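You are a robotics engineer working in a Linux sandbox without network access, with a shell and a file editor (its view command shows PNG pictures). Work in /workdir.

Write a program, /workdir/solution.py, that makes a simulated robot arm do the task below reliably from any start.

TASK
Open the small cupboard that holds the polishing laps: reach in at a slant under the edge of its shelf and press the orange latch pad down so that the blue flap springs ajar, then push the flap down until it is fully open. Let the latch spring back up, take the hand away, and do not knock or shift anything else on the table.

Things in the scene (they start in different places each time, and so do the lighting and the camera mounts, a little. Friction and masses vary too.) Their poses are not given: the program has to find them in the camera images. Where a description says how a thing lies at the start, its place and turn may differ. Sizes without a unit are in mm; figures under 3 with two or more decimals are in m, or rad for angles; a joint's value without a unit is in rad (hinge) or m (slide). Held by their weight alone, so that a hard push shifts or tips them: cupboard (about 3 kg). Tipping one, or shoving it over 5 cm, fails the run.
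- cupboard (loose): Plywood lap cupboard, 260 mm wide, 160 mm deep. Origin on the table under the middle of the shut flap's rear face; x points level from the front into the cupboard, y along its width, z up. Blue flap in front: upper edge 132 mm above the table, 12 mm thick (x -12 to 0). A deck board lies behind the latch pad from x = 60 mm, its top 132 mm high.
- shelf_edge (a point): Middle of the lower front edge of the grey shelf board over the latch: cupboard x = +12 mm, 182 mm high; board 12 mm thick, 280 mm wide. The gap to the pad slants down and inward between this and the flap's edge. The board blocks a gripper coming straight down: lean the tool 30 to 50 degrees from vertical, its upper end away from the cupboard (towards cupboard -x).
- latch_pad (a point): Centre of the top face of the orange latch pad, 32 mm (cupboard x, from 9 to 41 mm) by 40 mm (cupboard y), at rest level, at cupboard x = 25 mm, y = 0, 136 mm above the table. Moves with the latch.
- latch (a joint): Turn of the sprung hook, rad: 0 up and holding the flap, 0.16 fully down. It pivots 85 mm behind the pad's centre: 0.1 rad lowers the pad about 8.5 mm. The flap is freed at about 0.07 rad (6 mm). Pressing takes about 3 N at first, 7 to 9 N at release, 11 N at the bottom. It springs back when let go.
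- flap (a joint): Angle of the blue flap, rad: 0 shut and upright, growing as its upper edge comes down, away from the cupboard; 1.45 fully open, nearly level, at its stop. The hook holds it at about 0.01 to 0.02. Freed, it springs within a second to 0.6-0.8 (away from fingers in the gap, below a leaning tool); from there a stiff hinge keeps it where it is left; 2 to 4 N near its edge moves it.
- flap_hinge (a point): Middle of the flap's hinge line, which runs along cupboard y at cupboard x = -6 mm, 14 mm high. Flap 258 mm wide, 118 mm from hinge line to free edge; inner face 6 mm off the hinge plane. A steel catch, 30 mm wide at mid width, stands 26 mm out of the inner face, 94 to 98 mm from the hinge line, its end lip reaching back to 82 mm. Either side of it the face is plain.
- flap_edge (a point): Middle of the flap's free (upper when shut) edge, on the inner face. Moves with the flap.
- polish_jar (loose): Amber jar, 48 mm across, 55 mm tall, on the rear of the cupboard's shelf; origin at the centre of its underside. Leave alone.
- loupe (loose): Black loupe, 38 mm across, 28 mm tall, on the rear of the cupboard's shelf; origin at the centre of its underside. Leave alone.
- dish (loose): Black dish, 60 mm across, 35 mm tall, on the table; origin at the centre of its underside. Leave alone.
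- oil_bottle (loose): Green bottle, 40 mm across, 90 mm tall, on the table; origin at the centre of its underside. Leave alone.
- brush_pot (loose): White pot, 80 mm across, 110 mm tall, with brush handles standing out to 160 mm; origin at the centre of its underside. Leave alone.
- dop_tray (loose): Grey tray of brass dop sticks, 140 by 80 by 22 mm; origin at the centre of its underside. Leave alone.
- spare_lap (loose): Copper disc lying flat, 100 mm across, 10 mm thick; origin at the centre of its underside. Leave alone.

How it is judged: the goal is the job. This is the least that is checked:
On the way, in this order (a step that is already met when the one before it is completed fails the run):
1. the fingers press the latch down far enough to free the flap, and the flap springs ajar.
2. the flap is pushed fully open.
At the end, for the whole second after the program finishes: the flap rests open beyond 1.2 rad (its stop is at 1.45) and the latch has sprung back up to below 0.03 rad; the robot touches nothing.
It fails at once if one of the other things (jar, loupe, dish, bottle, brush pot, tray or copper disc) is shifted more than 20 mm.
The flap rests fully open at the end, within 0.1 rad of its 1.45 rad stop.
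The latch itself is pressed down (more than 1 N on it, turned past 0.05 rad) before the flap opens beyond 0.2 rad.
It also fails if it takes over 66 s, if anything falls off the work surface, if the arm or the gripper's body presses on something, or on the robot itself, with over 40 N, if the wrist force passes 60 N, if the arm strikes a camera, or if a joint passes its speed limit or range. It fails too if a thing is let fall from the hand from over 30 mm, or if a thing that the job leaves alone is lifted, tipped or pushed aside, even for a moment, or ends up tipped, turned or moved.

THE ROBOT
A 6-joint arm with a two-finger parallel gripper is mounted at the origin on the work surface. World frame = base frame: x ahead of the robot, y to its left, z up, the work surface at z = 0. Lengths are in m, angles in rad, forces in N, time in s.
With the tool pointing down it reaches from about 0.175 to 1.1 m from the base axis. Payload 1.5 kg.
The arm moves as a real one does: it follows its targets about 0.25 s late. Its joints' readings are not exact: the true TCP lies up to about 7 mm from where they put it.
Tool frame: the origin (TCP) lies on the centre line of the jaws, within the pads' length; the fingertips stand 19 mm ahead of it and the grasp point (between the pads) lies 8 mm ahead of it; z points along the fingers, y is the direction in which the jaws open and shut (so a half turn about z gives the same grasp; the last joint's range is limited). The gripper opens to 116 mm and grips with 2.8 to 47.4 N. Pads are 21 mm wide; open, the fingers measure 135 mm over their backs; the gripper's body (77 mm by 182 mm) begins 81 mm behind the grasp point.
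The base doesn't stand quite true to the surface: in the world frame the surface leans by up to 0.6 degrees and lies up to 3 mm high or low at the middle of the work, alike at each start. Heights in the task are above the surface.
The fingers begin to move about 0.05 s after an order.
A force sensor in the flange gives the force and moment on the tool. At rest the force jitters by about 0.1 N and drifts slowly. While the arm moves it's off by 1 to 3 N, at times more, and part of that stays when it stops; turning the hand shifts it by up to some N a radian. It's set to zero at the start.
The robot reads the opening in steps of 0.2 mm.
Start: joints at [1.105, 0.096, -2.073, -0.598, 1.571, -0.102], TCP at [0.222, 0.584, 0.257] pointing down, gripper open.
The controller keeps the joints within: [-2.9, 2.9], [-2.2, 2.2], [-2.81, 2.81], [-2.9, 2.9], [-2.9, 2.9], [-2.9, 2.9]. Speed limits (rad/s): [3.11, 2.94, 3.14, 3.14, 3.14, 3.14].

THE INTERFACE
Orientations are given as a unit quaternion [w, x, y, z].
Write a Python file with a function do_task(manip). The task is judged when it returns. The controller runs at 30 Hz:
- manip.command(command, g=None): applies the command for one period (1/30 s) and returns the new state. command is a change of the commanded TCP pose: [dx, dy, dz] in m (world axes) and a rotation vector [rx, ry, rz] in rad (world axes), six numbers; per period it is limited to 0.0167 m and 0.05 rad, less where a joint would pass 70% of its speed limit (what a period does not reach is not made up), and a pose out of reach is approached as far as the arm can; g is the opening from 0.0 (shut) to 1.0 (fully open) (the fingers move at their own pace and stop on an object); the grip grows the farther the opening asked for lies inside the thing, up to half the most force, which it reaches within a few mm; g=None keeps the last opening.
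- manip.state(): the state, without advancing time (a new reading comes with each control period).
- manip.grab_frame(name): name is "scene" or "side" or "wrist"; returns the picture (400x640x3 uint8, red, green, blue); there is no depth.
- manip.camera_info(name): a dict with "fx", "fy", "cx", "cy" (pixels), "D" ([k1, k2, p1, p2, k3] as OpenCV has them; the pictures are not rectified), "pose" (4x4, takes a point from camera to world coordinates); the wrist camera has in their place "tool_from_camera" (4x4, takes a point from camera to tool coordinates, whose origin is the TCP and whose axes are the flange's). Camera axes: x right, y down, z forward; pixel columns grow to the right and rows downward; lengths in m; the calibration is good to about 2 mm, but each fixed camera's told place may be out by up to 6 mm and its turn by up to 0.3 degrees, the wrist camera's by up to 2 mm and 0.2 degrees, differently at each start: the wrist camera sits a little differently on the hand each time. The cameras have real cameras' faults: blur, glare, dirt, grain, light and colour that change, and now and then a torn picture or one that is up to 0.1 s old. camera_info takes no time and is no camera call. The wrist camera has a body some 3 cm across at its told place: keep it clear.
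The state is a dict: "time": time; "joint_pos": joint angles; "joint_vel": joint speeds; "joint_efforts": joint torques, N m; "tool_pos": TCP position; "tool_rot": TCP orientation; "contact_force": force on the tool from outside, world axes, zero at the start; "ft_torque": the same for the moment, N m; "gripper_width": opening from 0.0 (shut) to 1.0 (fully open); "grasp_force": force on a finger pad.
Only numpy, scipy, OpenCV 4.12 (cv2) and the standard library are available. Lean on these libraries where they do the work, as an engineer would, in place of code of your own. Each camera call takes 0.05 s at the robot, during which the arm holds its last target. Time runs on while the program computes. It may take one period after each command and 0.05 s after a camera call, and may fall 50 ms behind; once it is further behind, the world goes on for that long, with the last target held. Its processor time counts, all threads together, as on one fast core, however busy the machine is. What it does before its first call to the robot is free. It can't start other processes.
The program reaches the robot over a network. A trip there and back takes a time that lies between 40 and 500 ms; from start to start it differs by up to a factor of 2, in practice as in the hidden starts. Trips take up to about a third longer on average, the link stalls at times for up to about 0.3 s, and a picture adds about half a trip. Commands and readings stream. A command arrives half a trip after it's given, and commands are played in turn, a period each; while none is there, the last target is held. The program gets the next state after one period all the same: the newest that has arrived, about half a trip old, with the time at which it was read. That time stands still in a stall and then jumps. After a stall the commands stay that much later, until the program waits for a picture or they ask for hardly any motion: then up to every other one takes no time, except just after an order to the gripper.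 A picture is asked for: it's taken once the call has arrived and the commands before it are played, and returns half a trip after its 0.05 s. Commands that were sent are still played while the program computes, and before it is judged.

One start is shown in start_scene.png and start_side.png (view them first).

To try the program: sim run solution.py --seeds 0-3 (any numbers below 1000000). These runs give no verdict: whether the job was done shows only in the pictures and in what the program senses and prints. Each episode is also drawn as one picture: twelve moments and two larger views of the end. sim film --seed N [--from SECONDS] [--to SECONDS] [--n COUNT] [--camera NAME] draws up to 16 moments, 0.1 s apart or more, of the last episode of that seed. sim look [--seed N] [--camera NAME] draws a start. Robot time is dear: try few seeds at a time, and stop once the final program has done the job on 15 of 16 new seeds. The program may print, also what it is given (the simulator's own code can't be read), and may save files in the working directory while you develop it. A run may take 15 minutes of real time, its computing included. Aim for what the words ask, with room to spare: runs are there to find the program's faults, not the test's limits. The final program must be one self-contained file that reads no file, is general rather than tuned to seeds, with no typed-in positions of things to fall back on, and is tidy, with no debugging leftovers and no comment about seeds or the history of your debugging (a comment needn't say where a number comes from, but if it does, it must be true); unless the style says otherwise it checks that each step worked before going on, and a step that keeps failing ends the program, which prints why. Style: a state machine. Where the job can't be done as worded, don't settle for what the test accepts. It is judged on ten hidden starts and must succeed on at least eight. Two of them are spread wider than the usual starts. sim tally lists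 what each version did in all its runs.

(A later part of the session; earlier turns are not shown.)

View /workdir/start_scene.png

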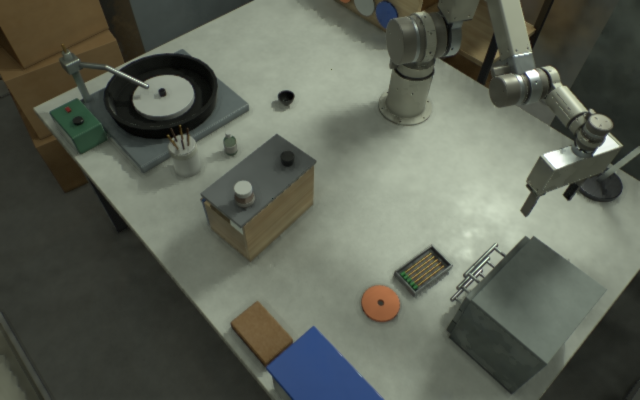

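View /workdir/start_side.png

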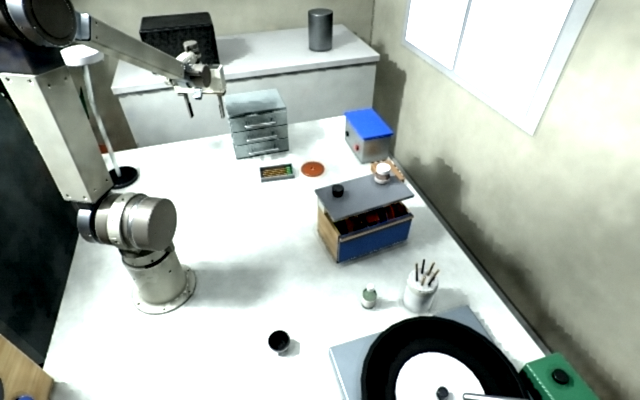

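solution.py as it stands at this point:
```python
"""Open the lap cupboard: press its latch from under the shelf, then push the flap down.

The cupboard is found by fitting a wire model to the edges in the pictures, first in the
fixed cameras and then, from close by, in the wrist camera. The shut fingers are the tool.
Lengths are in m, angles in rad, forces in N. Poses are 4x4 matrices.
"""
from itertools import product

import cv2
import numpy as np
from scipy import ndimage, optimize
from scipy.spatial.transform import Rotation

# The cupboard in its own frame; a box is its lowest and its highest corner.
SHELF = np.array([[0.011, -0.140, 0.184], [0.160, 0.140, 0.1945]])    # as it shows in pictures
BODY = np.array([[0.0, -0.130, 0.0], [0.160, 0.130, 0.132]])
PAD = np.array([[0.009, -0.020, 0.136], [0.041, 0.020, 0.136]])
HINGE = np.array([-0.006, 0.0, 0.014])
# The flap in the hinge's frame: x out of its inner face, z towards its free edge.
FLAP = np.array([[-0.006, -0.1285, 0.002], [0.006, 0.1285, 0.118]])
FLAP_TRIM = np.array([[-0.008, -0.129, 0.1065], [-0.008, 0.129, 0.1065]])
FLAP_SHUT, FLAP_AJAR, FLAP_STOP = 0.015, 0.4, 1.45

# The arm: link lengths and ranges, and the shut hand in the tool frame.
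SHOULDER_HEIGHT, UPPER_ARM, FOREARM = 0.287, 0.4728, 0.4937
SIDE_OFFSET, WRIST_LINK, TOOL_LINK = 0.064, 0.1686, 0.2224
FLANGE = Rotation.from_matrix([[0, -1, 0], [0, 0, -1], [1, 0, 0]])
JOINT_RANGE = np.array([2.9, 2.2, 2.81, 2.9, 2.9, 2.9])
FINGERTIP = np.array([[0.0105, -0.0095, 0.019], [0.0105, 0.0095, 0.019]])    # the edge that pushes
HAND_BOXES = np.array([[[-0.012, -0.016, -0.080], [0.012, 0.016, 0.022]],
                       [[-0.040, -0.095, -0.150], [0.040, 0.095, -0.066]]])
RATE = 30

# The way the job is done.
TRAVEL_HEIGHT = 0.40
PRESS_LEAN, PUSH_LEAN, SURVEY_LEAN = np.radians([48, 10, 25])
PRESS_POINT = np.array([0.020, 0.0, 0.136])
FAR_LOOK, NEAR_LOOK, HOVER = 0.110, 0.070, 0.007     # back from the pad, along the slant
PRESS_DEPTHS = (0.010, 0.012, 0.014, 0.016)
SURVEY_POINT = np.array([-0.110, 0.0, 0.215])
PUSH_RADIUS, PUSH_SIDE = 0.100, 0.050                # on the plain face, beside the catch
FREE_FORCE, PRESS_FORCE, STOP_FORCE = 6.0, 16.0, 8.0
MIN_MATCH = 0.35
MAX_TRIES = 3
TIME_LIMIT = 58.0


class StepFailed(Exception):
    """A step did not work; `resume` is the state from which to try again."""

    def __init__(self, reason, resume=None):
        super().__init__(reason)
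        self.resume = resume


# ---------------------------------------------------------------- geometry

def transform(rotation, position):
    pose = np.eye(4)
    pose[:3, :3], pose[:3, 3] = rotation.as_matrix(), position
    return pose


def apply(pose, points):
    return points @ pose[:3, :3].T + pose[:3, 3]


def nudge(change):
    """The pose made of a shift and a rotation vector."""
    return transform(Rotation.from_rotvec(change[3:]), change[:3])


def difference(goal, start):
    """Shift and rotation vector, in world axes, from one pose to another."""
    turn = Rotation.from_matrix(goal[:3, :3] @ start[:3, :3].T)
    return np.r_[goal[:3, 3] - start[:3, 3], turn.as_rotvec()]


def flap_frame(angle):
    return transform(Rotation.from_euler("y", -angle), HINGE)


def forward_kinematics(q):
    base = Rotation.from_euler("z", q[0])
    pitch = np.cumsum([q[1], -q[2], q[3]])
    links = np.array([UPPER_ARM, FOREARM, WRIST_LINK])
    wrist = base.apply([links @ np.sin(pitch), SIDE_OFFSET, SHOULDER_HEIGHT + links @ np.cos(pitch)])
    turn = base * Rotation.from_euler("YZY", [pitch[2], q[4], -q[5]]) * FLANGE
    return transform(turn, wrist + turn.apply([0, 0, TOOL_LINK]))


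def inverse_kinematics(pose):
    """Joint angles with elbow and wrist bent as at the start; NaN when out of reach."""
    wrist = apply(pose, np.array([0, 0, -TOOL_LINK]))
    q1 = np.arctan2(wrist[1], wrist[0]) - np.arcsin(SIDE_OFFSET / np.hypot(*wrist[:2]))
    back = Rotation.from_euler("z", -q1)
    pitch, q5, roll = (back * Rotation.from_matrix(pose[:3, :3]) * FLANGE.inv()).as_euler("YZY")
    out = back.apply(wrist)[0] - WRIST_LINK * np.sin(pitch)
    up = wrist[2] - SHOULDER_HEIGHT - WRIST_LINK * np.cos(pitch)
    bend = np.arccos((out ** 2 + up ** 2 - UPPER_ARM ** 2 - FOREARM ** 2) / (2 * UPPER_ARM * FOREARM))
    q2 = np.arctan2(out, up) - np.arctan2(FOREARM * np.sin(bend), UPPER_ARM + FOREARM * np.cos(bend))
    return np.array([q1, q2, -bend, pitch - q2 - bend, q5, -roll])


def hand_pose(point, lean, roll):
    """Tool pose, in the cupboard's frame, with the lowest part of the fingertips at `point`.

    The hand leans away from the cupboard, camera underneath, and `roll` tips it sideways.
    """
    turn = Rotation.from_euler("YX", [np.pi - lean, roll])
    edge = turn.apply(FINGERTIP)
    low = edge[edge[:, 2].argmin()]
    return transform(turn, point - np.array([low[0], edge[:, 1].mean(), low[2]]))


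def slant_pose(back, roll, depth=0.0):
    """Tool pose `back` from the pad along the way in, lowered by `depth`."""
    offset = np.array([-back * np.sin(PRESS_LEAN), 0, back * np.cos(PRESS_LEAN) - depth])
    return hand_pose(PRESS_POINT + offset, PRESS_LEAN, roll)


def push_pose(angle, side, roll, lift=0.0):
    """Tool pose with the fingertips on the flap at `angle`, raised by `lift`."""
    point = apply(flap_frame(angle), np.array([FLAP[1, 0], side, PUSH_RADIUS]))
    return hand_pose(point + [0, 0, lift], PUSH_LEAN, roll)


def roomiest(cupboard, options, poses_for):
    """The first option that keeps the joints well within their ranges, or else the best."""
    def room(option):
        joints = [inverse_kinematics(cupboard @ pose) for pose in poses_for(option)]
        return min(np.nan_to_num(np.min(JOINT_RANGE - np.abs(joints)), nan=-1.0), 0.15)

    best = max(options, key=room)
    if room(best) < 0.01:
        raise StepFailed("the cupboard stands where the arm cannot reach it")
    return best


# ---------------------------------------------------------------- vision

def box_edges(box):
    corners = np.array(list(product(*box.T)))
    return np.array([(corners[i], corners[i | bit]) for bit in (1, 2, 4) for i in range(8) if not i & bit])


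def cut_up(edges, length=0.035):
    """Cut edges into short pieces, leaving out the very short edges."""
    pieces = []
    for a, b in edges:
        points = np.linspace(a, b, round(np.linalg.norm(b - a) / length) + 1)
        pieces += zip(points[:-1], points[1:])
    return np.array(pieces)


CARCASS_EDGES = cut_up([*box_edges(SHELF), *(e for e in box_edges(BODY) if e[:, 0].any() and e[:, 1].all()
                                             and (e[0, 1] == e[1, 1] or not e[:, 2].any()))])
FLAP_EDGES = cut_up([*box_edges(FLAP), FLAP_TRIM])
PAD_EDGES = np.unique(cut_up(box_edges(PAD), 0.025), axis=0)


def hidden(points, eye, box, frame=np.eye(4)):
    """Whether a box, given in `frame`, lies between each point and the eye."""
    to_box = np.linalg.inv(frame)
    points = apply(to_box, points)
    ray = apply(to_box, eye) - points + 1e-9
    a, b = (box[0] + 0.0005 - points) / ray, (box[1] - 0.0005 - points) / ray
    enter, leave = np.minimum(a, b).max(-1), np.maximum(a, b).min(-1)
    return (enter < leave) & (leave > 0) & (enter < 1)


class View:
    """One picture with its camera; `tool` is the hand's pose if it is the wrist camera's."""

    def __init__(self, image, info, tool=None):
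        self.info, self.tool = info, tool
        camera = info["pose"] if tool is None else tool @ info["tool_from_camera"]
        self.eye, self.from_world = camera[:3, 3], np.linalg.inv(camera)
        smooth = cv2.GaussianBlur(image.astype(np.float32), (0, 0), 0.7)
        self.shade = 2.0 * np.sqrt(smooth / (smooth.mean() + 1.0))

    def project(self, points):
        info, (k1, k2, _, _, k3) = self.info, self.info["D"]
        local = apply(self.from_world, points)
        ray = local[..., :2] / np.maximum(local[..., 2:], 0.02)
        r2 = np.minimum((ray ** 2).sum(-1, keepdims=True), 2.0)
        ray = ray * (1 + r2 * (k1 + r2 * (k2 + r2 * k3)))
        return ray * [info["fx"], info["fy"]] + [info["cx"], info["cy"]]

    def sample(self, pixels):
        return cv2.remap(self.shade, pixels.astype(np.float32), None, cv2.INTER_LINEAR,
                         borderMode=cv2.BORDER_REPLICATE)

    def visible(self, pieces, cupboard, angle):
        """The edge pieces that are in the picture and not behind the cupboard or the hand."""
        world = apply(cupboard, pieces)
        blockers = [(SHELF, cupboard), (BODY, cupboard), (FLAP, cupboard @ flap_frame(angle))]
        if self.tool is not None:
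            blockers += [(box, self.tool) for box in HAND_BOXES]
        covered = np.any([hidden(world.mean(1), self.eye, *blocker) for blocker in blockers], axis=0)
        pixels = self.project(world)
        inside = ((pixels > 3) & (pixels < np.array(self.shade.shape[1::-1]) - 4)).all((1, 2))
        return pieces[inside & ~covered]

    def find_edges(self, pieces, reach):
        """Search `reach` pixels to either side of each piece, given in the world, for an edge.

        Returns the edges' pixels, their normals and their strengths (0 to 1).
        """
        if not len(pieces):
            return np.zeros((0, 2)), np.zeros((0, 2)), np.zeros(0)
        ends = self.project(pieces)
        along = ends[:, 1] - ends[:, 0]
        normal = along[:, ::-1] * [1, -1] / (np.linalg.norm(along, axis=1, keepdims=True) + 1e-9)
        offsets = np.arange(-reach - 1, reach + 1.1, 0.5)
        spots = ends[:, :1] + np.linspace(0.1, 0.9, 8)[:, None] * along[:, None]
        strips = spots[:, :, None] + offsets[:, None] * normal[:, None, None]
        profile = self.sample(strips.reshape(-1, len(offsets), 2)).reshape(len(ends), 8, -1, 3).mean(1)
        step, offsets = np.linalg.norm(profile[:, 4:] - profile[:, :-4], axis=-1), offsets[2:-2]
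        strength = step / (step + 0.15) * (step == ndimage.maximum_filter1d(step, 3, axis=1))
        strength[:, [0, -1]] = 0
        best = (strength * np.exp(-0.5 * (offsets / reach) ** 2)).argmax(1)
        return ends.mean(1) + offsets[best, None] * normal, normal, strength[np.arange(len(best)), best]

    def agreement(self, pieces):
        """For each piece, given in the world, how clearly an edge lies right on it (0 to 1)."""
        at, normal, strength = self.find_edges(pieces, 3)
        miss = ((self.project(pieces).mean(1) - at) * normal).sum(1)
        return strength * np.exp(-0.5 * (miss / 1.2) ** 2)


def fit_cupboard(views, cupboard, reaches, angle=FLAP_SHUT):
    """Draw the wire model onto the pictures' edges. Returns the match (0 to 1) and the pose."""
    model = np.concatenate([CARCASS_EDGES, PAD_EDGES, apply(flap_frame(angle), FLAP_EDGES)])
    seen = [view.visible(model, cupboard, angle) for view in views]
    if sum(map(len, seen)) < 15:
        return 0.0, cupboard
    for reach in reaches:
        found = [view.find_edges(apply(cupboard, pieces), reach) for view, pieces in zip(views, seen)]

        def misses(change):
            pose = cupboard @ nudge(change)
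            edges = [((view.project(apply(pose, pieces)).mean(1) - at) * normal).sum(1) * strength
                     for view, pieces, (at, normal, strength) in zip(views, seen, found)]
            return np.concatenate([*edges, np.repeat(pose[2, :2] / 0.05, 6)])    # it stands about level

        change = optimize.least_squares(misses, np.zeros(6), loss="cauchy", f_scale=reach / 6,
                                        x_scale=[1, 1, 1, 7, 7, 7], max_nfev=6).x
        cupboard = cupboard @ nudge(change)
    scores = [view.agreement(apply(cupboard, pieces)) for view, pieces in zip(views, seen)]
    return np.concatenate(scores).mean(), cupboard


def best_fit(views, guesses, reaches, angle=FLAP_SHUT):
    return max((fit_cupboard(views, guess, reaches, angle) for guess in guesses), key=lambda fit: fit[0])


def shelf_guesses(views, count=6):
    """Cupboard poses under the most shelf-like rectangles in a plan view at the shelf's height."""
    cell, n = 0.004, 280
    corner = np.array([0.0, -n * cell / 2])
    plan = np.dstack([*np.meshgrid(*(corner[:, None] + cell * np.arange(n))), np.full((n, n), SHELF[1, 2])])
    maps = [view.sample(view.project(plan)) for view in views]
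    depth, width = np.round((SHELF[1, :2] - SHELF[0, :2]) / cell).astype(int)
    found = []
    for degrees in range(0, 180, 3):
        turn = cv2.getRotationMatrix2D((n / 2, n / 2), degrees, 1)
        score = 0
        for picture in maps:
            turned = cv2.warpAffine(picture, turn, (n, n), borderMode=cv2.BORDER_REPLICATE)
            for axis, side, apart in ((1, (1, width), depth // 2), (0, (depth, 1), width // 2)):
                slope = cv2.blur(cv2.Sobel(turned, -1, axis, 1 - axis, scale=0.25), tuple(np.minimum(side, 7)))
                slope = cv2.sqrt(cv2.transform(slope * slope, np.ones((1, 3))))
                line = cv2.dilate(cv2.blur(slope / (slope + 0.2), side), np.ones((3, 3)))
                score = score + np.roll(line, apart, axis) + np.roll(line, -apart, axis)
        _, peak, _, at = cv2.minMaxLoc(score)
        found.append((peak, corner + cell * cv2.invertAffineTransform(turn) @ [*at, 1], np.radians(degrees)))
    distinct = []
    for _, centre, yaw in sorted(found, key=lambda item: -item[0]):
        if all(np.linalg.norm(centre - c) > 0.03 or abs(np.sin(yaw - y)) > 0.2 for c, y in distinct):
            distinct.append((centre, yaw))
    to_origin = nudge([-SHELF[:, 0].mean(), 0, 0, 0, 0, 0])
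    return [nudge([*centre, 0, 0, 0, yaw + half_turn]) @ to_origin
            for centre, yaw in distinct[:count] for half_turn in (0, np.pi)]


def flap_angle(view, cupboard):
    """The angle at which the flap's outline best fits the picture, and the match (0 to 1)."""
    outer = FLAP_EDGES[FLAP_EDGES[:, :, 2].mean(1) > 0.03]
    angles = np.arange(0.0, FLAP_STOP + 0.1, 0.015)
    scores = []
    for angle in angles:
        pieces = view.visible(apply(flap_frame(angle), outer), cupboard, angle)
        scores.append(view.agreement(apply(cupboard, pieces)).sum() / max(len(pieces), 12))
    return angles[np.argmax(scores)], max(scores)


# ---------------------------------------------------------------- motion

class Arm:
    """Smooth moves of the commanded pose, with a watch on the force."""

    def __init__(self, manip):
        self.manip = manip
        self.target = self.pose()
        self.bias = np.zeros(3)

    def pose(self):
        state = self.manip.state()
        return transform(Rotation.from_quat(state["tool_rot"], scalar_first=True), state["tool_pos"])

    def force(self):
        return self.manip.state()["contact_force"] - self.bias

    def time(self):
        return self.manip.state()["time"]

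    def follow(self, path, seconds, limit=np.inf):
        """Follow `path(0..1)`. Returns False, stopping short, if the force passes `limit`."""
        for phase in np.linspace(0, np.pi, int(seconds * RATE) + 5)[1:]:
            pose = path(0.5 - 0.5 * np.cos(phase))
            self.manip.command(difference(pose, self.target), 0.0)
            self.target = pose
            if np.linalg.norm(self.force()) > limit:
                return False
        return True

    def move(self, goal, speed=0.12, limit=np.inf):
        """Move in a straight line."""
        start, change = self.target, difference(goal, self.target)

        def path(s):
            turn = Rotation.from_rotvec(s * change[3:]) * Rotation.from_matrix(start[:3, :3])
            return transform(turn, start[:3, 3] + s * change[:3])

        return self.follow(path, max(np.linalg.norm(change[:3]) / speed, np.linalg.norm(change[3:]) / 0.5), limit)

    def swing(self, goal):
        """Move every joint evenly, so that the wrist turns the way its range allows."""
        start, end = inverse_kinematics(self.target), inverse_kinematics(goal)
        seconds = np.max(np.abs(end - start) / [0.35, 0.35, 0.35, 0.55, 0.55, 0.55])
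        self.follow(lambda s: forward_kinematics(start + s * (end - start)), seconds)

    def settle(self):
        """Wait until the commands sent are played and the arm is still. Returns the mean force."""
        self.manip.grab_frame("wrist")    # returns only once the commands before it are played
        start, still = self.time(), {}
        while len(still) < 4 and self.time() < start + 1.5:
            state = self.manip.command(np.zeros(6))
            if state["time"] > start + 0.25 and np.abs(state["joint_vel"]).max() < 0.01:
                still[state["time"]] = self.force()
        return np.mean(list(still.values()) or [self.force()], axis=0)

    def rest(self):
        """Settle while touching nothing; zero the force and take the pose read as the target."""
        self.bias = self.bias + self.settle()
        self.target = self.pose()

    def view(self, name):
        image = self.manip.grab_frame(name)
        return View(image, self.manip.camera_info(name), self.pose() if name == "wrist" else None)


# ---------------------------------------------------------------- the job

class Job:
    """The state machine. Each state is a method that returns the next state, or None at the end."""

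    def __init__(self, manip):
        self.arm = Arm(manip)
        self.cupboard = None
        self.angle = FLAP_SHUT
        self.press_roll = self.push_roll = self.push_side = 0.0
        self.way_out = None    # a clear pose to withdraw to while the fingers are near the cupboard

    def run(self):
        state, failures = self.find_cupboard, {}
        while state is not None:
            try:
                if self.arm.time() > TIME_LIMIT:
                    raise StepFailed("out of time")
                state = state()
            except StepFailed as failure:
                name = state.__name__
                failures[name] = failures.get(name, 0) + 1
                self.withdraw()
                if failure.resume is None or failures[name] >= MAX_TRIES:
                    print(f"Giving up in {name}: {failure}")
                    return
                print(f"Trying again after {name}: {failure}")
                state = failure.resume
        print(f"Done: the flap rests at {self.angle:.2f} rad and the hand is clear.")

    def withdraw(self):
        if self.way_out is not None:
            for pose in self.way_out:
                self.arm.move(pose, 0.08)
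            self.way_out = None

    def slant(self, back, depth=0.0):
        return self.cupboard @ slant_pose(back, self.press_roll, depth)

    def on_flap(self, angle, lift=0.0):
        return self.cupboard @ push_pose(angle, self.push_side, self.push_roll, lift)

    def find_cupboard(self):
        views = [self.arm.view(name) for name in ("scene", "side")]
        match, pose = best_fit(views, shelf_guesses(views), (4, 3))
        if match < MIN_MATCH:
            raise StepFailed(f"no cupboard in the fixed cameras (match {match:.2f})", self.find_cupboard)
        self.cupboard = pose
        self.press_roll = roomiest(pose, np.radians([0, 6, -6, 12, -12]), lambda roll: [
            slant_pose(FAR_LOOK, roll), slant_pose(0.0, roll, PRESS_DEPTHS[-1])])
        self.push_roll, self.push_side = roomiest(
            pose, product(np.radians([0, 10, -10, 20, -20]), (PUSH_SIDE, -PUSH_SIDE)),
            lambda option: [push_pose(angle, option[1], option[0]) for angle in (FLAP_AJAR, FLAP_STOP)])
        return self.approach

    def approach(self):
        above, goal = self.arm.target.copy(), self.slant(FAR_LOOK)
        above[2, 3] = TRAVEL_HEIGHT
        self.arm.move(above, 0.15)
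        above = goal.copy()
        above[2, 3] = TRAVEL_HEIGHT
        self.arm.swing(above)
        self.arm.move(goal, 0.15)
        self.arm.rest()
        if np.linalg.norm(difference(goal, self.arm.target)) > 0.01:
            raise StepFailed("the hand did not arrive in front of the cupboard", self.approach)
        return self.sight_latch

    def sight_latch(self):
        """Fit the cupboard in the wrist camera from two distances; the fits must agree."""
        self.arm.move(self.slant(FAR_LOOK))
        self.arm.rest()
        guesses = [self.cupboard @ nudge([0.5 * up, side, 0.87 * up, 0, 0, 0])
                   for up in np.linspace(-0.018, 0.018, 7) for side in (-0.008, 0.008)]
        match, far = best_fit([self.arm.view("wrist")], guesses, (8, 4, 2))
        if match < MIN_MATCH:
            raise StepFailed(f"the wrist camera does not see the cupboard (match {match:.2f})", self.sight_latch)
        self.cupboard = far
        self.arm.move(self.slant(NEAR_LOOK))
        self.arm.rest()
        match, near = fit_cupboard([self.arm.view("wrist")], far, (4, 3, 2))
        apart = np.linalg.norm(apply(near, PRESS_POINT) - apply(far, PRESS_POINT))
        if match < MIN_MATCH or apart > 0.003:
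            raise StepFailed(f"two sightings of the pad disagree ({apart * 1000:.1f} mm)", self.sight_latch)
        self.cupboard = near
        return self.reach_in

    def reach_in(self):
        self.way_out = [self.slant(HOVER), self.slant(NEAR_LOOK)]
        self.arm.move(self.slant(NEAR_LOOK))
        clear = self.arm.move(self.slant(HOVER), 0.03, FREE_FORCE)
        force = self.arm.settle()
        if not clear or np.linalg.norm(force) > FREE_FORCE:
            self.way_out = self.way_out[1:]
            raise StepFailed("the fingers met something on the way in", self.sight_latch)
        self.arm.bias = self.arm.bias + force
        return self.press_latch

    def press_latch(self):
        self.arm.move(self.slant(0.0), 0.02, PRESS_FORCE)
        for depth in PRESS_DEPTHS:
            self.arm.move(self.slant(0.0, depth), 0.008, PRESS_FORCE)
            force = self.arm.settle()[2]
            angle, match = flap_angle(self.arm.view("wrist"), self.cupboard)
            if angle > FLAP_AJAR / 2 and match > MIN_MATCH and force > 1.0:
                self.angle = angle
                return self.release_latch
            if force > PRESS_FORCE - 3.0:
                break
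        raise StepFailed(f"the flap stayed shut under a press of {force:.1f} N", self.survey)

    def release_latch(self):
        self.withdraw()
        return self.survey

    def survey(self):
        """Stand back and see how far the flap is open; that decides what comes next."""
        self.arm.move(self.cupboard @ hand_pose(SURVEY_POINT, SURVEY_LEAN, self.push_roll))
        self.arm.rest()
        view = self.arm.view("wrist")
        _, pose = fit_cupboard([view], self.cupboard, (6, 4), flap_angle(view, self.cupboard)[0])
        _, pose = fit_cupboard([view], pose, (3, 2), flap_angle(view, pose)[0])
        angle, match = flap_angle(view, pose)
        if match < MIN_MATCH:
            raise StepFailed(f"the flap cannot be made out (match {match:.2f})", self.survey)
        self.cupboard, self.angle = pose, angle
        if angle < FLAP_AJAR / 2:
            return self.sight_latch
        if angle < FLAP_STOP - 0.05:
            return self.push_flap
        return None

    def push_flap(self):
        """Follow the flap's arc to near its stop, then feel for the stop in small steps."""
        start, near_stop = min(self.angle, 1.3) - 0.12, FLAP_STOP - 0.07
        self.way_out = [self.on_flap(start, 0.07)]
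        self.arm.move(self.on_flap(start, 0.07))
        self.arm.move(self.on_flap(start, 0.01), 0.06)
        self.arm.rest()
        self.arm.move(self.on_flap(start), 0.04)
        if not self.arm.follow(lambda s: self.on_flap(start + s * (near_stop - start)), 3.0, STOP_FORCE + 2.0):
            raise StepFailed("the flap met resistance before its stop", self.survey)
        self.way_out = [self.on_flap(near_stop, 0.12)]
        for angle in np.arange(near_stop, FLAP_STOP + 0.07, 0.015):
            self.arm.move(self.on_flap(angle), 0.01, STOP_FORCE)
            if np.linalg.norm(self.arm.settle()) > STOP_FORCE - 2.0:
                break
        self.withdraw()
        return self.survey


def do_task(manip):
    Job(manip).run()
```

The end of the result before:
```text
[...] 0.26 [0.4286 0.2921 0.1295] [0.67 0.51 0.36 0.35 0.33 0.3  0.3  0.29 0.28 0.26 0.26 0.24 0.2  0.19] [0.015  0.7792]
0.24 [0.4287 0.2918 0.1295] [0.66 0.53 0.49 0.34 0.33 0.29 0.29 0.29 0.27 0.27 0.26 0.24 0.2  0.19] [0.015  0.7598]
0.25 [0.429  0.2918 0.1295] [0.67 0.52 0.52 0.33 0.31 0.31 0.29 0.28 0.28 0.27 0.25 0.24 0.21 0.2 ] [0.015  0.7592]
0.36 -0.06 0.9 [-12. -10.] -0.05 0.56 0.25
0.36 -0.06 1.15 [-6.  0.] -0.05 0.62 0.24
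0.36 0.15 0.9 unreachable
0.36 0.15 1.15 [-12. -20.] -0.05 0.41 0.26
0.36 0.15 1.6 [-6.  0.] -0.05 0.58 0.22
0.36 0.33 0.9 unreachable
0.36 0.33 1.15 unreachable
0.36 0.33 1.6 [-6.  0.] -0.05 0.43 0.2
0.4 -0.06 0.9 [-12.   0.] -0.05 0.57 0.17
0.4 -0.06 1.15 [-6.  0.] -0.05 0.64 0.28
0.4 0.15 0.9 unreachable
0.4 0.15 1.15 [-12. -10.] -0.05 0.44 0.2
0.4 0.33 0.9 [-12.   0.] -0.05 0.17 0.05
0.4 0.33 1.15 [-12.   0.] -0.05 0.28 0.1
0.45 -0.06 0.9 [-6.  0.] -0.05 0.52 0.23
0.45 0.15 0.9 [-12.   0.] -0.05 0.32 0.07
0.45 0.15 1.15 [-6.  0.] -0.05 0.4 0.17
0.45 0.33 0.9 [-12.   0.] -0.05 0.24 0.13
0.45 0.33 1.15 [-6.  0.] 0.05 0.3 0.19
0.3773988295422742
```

```bash
cd /workdir; python3 - <<'E'
s=open('solution.py').read()
s=s.replace('''        guesses = [self.cupboard @ nudge([0.5 * up, side, 0.87 * up, 0, 0, 0])
                   for up in np.linspace(-0.018, 0.018, 7) for side in (-0.008, 0.008)]
        match, far = best_fit([self.arm.view("wrist")], guesses, (8, 4, 2))
''','''        match, far = close_fit(self.arm.view("wrist"), self.cupboard, 0.020)
''')
s=s.replace('''fit_cupboard([self.arm.view("wrist")], far, (4, 3, 2))''','''close_fit(self.arm.view("wrist"), far, 0.004)''')
s=s.replace('''def shelf_guesses(''','''def close_fit(view, cupboard, doubt, angle=FLAP_SHUT):
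    """Fit a wrist picture from many starts, since the front's parallel edges are easily confused."""
    across = np.array([0.5, 0, 0.87, 0, 0, 0])    # across both those edges and the line of sight
    along = np.array([0, 1.0, 0, 0, 0, 0])
    shifts = product(np.arange(-doubt, doubt + 0.001, 0.004), (-0.4 * doubt, 0.4 * doubt))
    _, pose = best_fit([view], [cupboard @ nudge(a * across + b * along) for a, b in shifts], (8, 4), angle)
    return best_fit([view], [pose @ nudge(a * across) for a in np.linspace(-0.009, 0.009, 7)], (4, 3, 2), angle)


def shelf_guesses(''')
open('solution.py','w').write(s)
E
cat solution.py hook.py > dev.py; sim run dev.py --seeds 0,4,7
```

```text
seed 0: ran (40.43 s, 1.22 s of it while the program computed)
  peaks (forces smoothed over 0.04 s; joint_speed as a share of its limit): {'wrist_N': 16.58, 'joint_speed': 0.19}
  printed:
    Done: the flap rests at 1.43 rad and the hand is clear.
    0.0 find_cupboard fit 0.58 [ 0.5056  0.0756 -0.0023] yaw 1.22 
    1.0 approach 
    8.8 sight_latch fit 0.65 [ 0.5082  0.0781 -0.0054] yaw 1.20 fit 0.67 [ 0.5081  0.0786 -0.0056] yaw 1.20 fit 0.65 [ 0.5074  0.0778 -0.0055] yaw 1.20 fit 0.64 [ 0.5073  0.0777 -0.0056] yaw 1.20 
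    12.1 reach_in F0.2 
    15.1 press_latch F16.3 a=0.495(0.35) F16.7 a=0.720(0.41) 
    18.9 release_latch 
    20.1 survey a=0.765(0.53) a=0.765(0.57) a=0.765(0.55) 
    22.4 push_flap F3.2 F3.0 F3.3 F2.4 F2.4 F2.8 F2.9 F12.1 
    37.0 survey a=1.485(0.50) a=1.425(0.51) a=1.425(0.59) | rolls [0. 0.] 0.05
    d/r_271908.pkl
seed 4: ran (31.32 s, 1.32 s of it while the program computed)
  peaks (forces smoothed over 0.04 s; joint_speed as a share of its limit): {'wrist_N': 30.49, 'joint_speed': 0.21}
  printed:
    Trying again after push_flap: the flap met resistance before its stop
    Done: the flap rests at 1.48 rad and the hand is clear.
    0.0 find_cupboard fit 0.67 [ 0.6236  0.1094 -0.0056] yaw 1.13 
    1.0 approach 
    8.5 sight_latch fit 0.61 [ 0.6213  0.1068 -0.0079] yaw 1.11 fit 0.66 [ 0.6236  0.1106 -0.0087] yaw 1.11 fit 0.67 [ 0.6232  0.1098 -0.0088] yaw 1.11 fit 0.69 [ 0.6234  0.1102 -0.0089] yaw 1.11 
    11.3 reach_in F0.6 
    14.2 press_latch F16.2 a=0.555(0.36) 
    16.9 release_latch 
    18.1 survey a=0.720(0.60) a=0.720(0.65) a=0.720(0.65) 
    20.2 push_flap F0.8 
    28.0 survey a=1.515(0.30) a=1.500(0.42) a=1.485(0.40) | rolls [0. 0.] 0.05
    d/r_287120.pkl
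seed 7: stopped at 66.00 s: out of time (66.0 s, 1.51 s of it while the program computed)
  peaks (forces smoothed over 0.04 s; joint_speed as a share of its limit): {'wrist_N': 17.4, 'joint_speed': 0.26}
  printed:
    Trying again after press_latch: the flap stayed shut under a press of 11.3 N
    0.0 find_cupboard fit 0.59 [ 0.422   0.2706 -0.0036] yaw 1.45 
    0.9 approach 
    7.5 sight_latch fit 0.69 [ 0.425   0.2688 -0.0069] yaw 1.44 fit 0.69 [ 0.4247  0.2689 -0.0069] yaw 1.43 fit 0.70 [ 0.4248  0.2685 -0.0066] yaw 1.44 fit 0.69 [ 0.4246  0.2685 -0.0067] yaw 1.44 
    10.3 reach_in F0.2 
    13.4 press_latch F16.5 a=0.405(0.34) F16.8 a=0.615(0.34) F17.0 a=0.660(0.31) F17.0 a=0.795(0.31) 
    19.4 survey a=0.690(0.59) a=0.690(0.64) a=0.690(0.61) 
    21.5 push_flap F1.2 F3.2 F2.9 F2.2 F2.1 F2.4 F3.1 F3.3 F2.7 F3.2 F2.7 
    37.4 survey a=1.350(0.50) a=1.350(0.61) a=1.350(0.61) 
    39.4 push_flap F0.8 F0.1 F0.2 F0.3 F0.3 F0.4 F0.5 F1.5 F2.7 F3.3 F3.4 
    55.6 survey a=1.395(0.60) a=1.395(0.59) a=1.395(0.59) 
    57.5 push_flap F0.9 F0.3 F0.2 | rolls [0. 0.] -0.05
seed 0 drawn, picture: /workdir/pics/film_20_0.png
seed 4 drawn, picture: /workdir/pics/film_20_4.png
seed 7 drawn, picture: /workdir/pics/film_20_7.png
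3 run
```

```bash
cd /workdir; ls d/r_*; cat > a.py <<'E'
from solution import *
import pickle,sys
np.set_printoptions(precision=1,suppress=True,linewidth=170)
def P(s): return transform(Rotation.from_quat(s["tool_rot"], scalar_first=True), s["tool_pos"])
for f in sys.argv[2:]:
    log,fr=pickle.load(open(f,'rb'));print(f)
    for n,s,T,b,C in log[::4]:
        if n in sys.argv[1]:
            Ci=np.linalg.inv(C);tip=FINGERTIP.mean(0)
            print(n,'%.2f'%s['time'],apply(Ci@T,tip)*1e3,apply(Ci@P(s),tip)*1e3,Ci[:3,:3]@(s['contact_force']-b))
E
python3 a.py press_latch,release_latch d/r_271908.pkl; python3 a.py push_flap d/r_287120.pkl | tail -42
cat > b.py <<'E'
from solution import *
import pickle,sys
def draw(im,v,C,angle,s=1.5):
    im = cv2.resize((255*(im/255.)**.7).astype(np.uint8)[:, :, ::-1], None, fx=s, fy=s, interpolation=cv2.INTER_CUBIC)
    model = np.concatenate([CARCASS_EDGES, PAD_EDGES, apply(flap_frame(angle), FLAP_EDGES)])
    for a, b in v.project(apply(C, v.visible(model, C, angle))):
        a,b=a*.7+b*.3,a*.3+b*.7
        cv2.line(im, tuple(np.int32((a + .5) * s)), tuple(np.int32((b + .5) * s)), (0, 255, 0), 1)
    return im
if __name__=='__main__':
  ims=[]
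  for f in sys.argv[1:]:
    log,fr=pickle.load(open(f,'rb'))
    for st,n,im,ci,t,C in fr:
        if st in('press_latch','survey'):
            v=View(im,ci,t);ims.append(draw(im,v,C,flap_angle(v,C)[0])[:510,120:840])
  while len(ims)%3: ims.append(ims[0]*0)
  cv2.imwrite('m.png',np.vstack([np.hstack(ims[k:k+3]) for k in range(0,len(ims),3)]))
E
python3 b.py d/r_*
```

View /workdir/m.png

View /workdir/pics/film_20_7.png

```text
d/r_271908.pkl
d/r_287120.pkl
d/r_271908.pkl
press_latch 15.24 [ 15.4  -0.  140.2] [ 14.9   0.1 140.5] [ 0.2 -0.3  0.1]
press_latch 15.38 [ 17.4  -0.  138.3] [ 14.9   0.1 140.5] [-0.  -0.2  0. ]
press_latch 15.51 [ 19.4   0.  136.5] [ 15.2   0.  140.3] [-0.3 -0.1  0.1]
press_latch 15.64 [ 20.   0. 136.] [ 16.3  -0.  139.4] [-0.  -0.8  0.1]
press_latch 15.78 [ 20.    0.  135.6] [ 18.1   0.1 137.5] [ 0.5 -0.6  0.1]
press_latch 15.91 [ 20.    0.  134.9] [ 19.2  -0.3 136.8] [-5.   2.1  5.6]
press_latch 16.04 [ 20.    0.  133.7] [ 19.6  -0.5 136.4] [-5.7  1.6  5.9]
press_latch 16.18 [ 20.   -0.  132.3] [ 19.8  -0.7 135.9] [-6.   1.9  6.4]
press_latch 16.31 [ 20.   -0.  130.8] [ 19.9  -0.8 135.1] [-6.8  1.7  6.7]
press_latch 16.40 [ 20.   -0.  129.3] [ 19.9  -0.9 134.4] [-8.   2.5  7.7]
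press_latch 16.57 [ 20.  -0. 128.] [ 19.8  -1.1 132.8] [-9.6  2.5  9. ]
press_latch 16.72 [ 20.    0.  126.9] [ 19.8  -1.2 131.6] [-10.2   2.9  10.1]
press_latch 17.21 [ 20.   -0.  126.4] [ 19.8  -1.6 128. ] [-11.1   2.1  11.2]
press_latch 17.34 [ 20.   -0.  126.4] [ 19.8  -1.6 127.8] [-11.3   2.2  11.5]
press_latch 17.48 [ 20.   -0.  126.4] [ 19.8  -1.6 127.7] [-11.1   2.4  11.5]
press_latch 18.26 [ 20.   -0.  126.3] [ 19.8  -1.6 127.6] [-11.7   2.3  11.7]
press_latch 18.38 [ 20.   -0.  126.3] [ 19.8  -1.7 127.6] [-11.3   2.4  11.5]
press_latch 18.52 [ 20.   -0.  126.3] [ 19.8  -1.7 127.6] [-11.8   2.3  11.6]
release_latch 19.01 [ 19.4   0.  128. ] [ 19.8  -1.7 127.6] [-11.8   2.5  11.3]
release_latch 19.14 [ 16.1   0.  137.1] [ 19.8  -1.7 127.6] [-12.    2.6  11.4]
release_latch 19.27 [ 14.6  -0.  140.8] [ 19.8  -1.7 127.6] [-11.4   2.7  10.8]
release_latch 19.41 [ 10.9  -0.  144.2] [ 20.   -1.  130.8] [ 2.6 -3.3  4.3]
release_latch 19.54 [  3.1  -0.  151.2] [ 19.5  -0.4 136.1] [ 2.4 -0.4  2.1]
release_latch 19.67 [ -7.2  -0.  160.5] [ 16.1  -1.3 140.5] [ 0.9  0.2 -0.5]
release_latch 19.81 [-17.9  -0.  170.1] [  9.2  -1.9 146.3] [ 0.5 -0.5 -0.5]
release_latch 19.95 [-26.5  -0.  177.9] [  0.2  -1.9 154. ] [-0.2 -0.2  0. ]
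release_latch 20.08 [-31.4  -0.  182.3] [ -9.5  -2.2 163.1] [ 0.6 -0.2 -0.8]
push_flap 22.25 [-57.5  50.  110. ] [-57.5  49.8 123.8] [ 1.7 -0.2 -0.6]
push_flap 22.59 [-57.5  50.  109.9] [-57.4  49.8 112. ] [ 0.7 -0.4 -0.6]
push_flap 22.73 [-57.5  50.  109.9] [-57.3  49.6 111.4] [ 0.9 -0.3 -0.2]
push_flap 22.86 [-57.5  50.  109.9] [-57.3  49.6 111.1] [ 0.7 -0.2 -0.5]
push_flap 22.99 [-57.3  49.7 109.4] [-57.3  49.7 110.8] [ 0.2 -0.1  0.1]
push_flap 23.12 [-57.4  49.9 104.1] [-57.3  49.7 110.6] [ 0.3 -0.2  0. ]
push_flap 23.26 [-57.5  50.  100.1] [-57.3  49.6 108.9] [-0.1 -0.1  0.8]
push_flap 23.39 [-57.7  50.   99.8] [-57.4  49.9 104.8] [-0.2 -0.4 -0. ]
push_flap 23.52 [-58.4  50.   99.4] [-57.7  50.4 101.1] [ 0.1 -0.1  0. ]
push_flap 23.66 [-59.7  50.   98.6] [-57.7  50.4  99.8] [-0.  -0.1 -0.1]
push_flap 23.79 [-61.6  50.   97.4] [-57.8  50.6  99.2] [-0.2 -0.2  0.1]
push_flap 23.93 [-63.9  50.   95.8] [-58.1  51.1  98.4] [ 0.  -0.2  0.1]
push_flap 24.06 [-66.6  50.   93.8] [-59.4  51.4  97.2] [ 0.5 -0.4  0.5]
push_flap 24.19 [-69.6  50.   91.4] [-62.3  50.8  95.7] [ 0.6 -0.5  0.1]
push_flap 24.32 [-72.9  50.   88.6] [-65.5  50.4  93.8] [ 0.6 -0.3 -0.1]
push_flap 24.46 [-76.3  50.   85.4] [-68.5  50.3  91.5] [ 1.5  0.2 -0.1]
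push_flap 24.59 [-79.7  50.   81.8] [-71.8  50.2  88.8] [1.8 0.5 0.1]
push_flap 24.73 [-83.1  50.   78. ] [-75.1  50.1  85.8] [2.3 0.6 0.3]
push_flap 24.86 [-86.3  50.   73.9] [-78.4  50.1  82.5] [1.9 0.5 0.7]
push_flap 24.99 [-89.3  50.   69.6] [-81.7  50.   78.8] [2.1 0.1 0.7]
push_flap 25.12 [-92.   50.   65.3] [-85.   50.   74.8] [ 2.9 -0.2  0.8]
push_flap 25.26 [-94.5  50.   61. ] [-88.   49.9  70.7] [3.  0.6 0.9]
push_flap 25.39 [-96.6  50.   56.8] [-90.8  49.9  66.4] [3.2 0.3 1.1]
push_flap 25.52 [-98.3  50.   52.9] [-93.3  49.9  62.2] [ 2.8 -0.2  1.6]
push_flap 25.66 [-99.7  50.   49.3] [-95.6  49.9  58. ] [3.4 0.  1.6]
push_flap 25.79 [-100.9   50.    46.2] [-97.5  49.9  54. ] [ 3.4 -0.2  2.1]
push_flap 25.93 [-101.7   50.    43.5] [-99.   50.   50.3] [ 3.4 -0.4  2.7]
push_flap 26.06 [-102.4   50.    41.4] [-100.3   50.    47. ] [ 3.7 -0.4  2.2]
push_flap 26.19 [-102.8   50.    39.9] [-100.9   49.7   44.7] [ 0.   7.2 18.3]
push_flap 26.32 [-102.2   50.    41.6] [-101.    48.1   44.3] [-2.6  8.9 27.9]
push_flap 26.46 [-100.5   50.    46.6] [-101.3   47.7   43.5] [-2.4  8.  27.2]
push_flap 26.59 [-97.7  50.   54.6] [-101.4   47.7   43.4] [-2.3  7.8 28. ]
push_flap 26.73 [-94.   50.   65.2] [-101.2   48.    45. ] [ 6.2 -2.8  6. ]
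push_flap 26.86 [-89.5  50.   77.9] [-102.3   50.5   48. ] [-0.2 -0.3 -0.7]
push_flap 26.99 [-84.6  50.   92. ] [-98.8  51.9  58. ] [ 0.2  0.  -0.1]
push_flap 27.12 [-79.5  50.  106.8] [-93.8  53.6  70.4] [ 0.3  0.6 -1.3]
push_flap 27.26 [-74.4  50.  121.4] [-87.4  51.8  85.6] [ 0.1 -0.1  0. ]
push_flap 27.39 [-69.6  50.  135.2] [-81.4  50.4 100.9] [ 0.1 -0.2 -0.6]
push_flap 27.52 [-65.3  50.  147.5] [-76.3  50.2 115.4] [-0.  -0.4 -0.3]
push_flap 27.66 [-61.8  50.  157.5] [-71.4  50.1 129.3] [-0.6  0.3  0.2]
push_flap 27.79 [-59.3  50.  164.8] [-67.   49.9 141.9] [ 0.3 -0.3 -0.5]
push_flap 27.93 [-57.8  50.  169. ] [-63.4  49.8 152.4] [ 0.3 -0.1  0.2]
```

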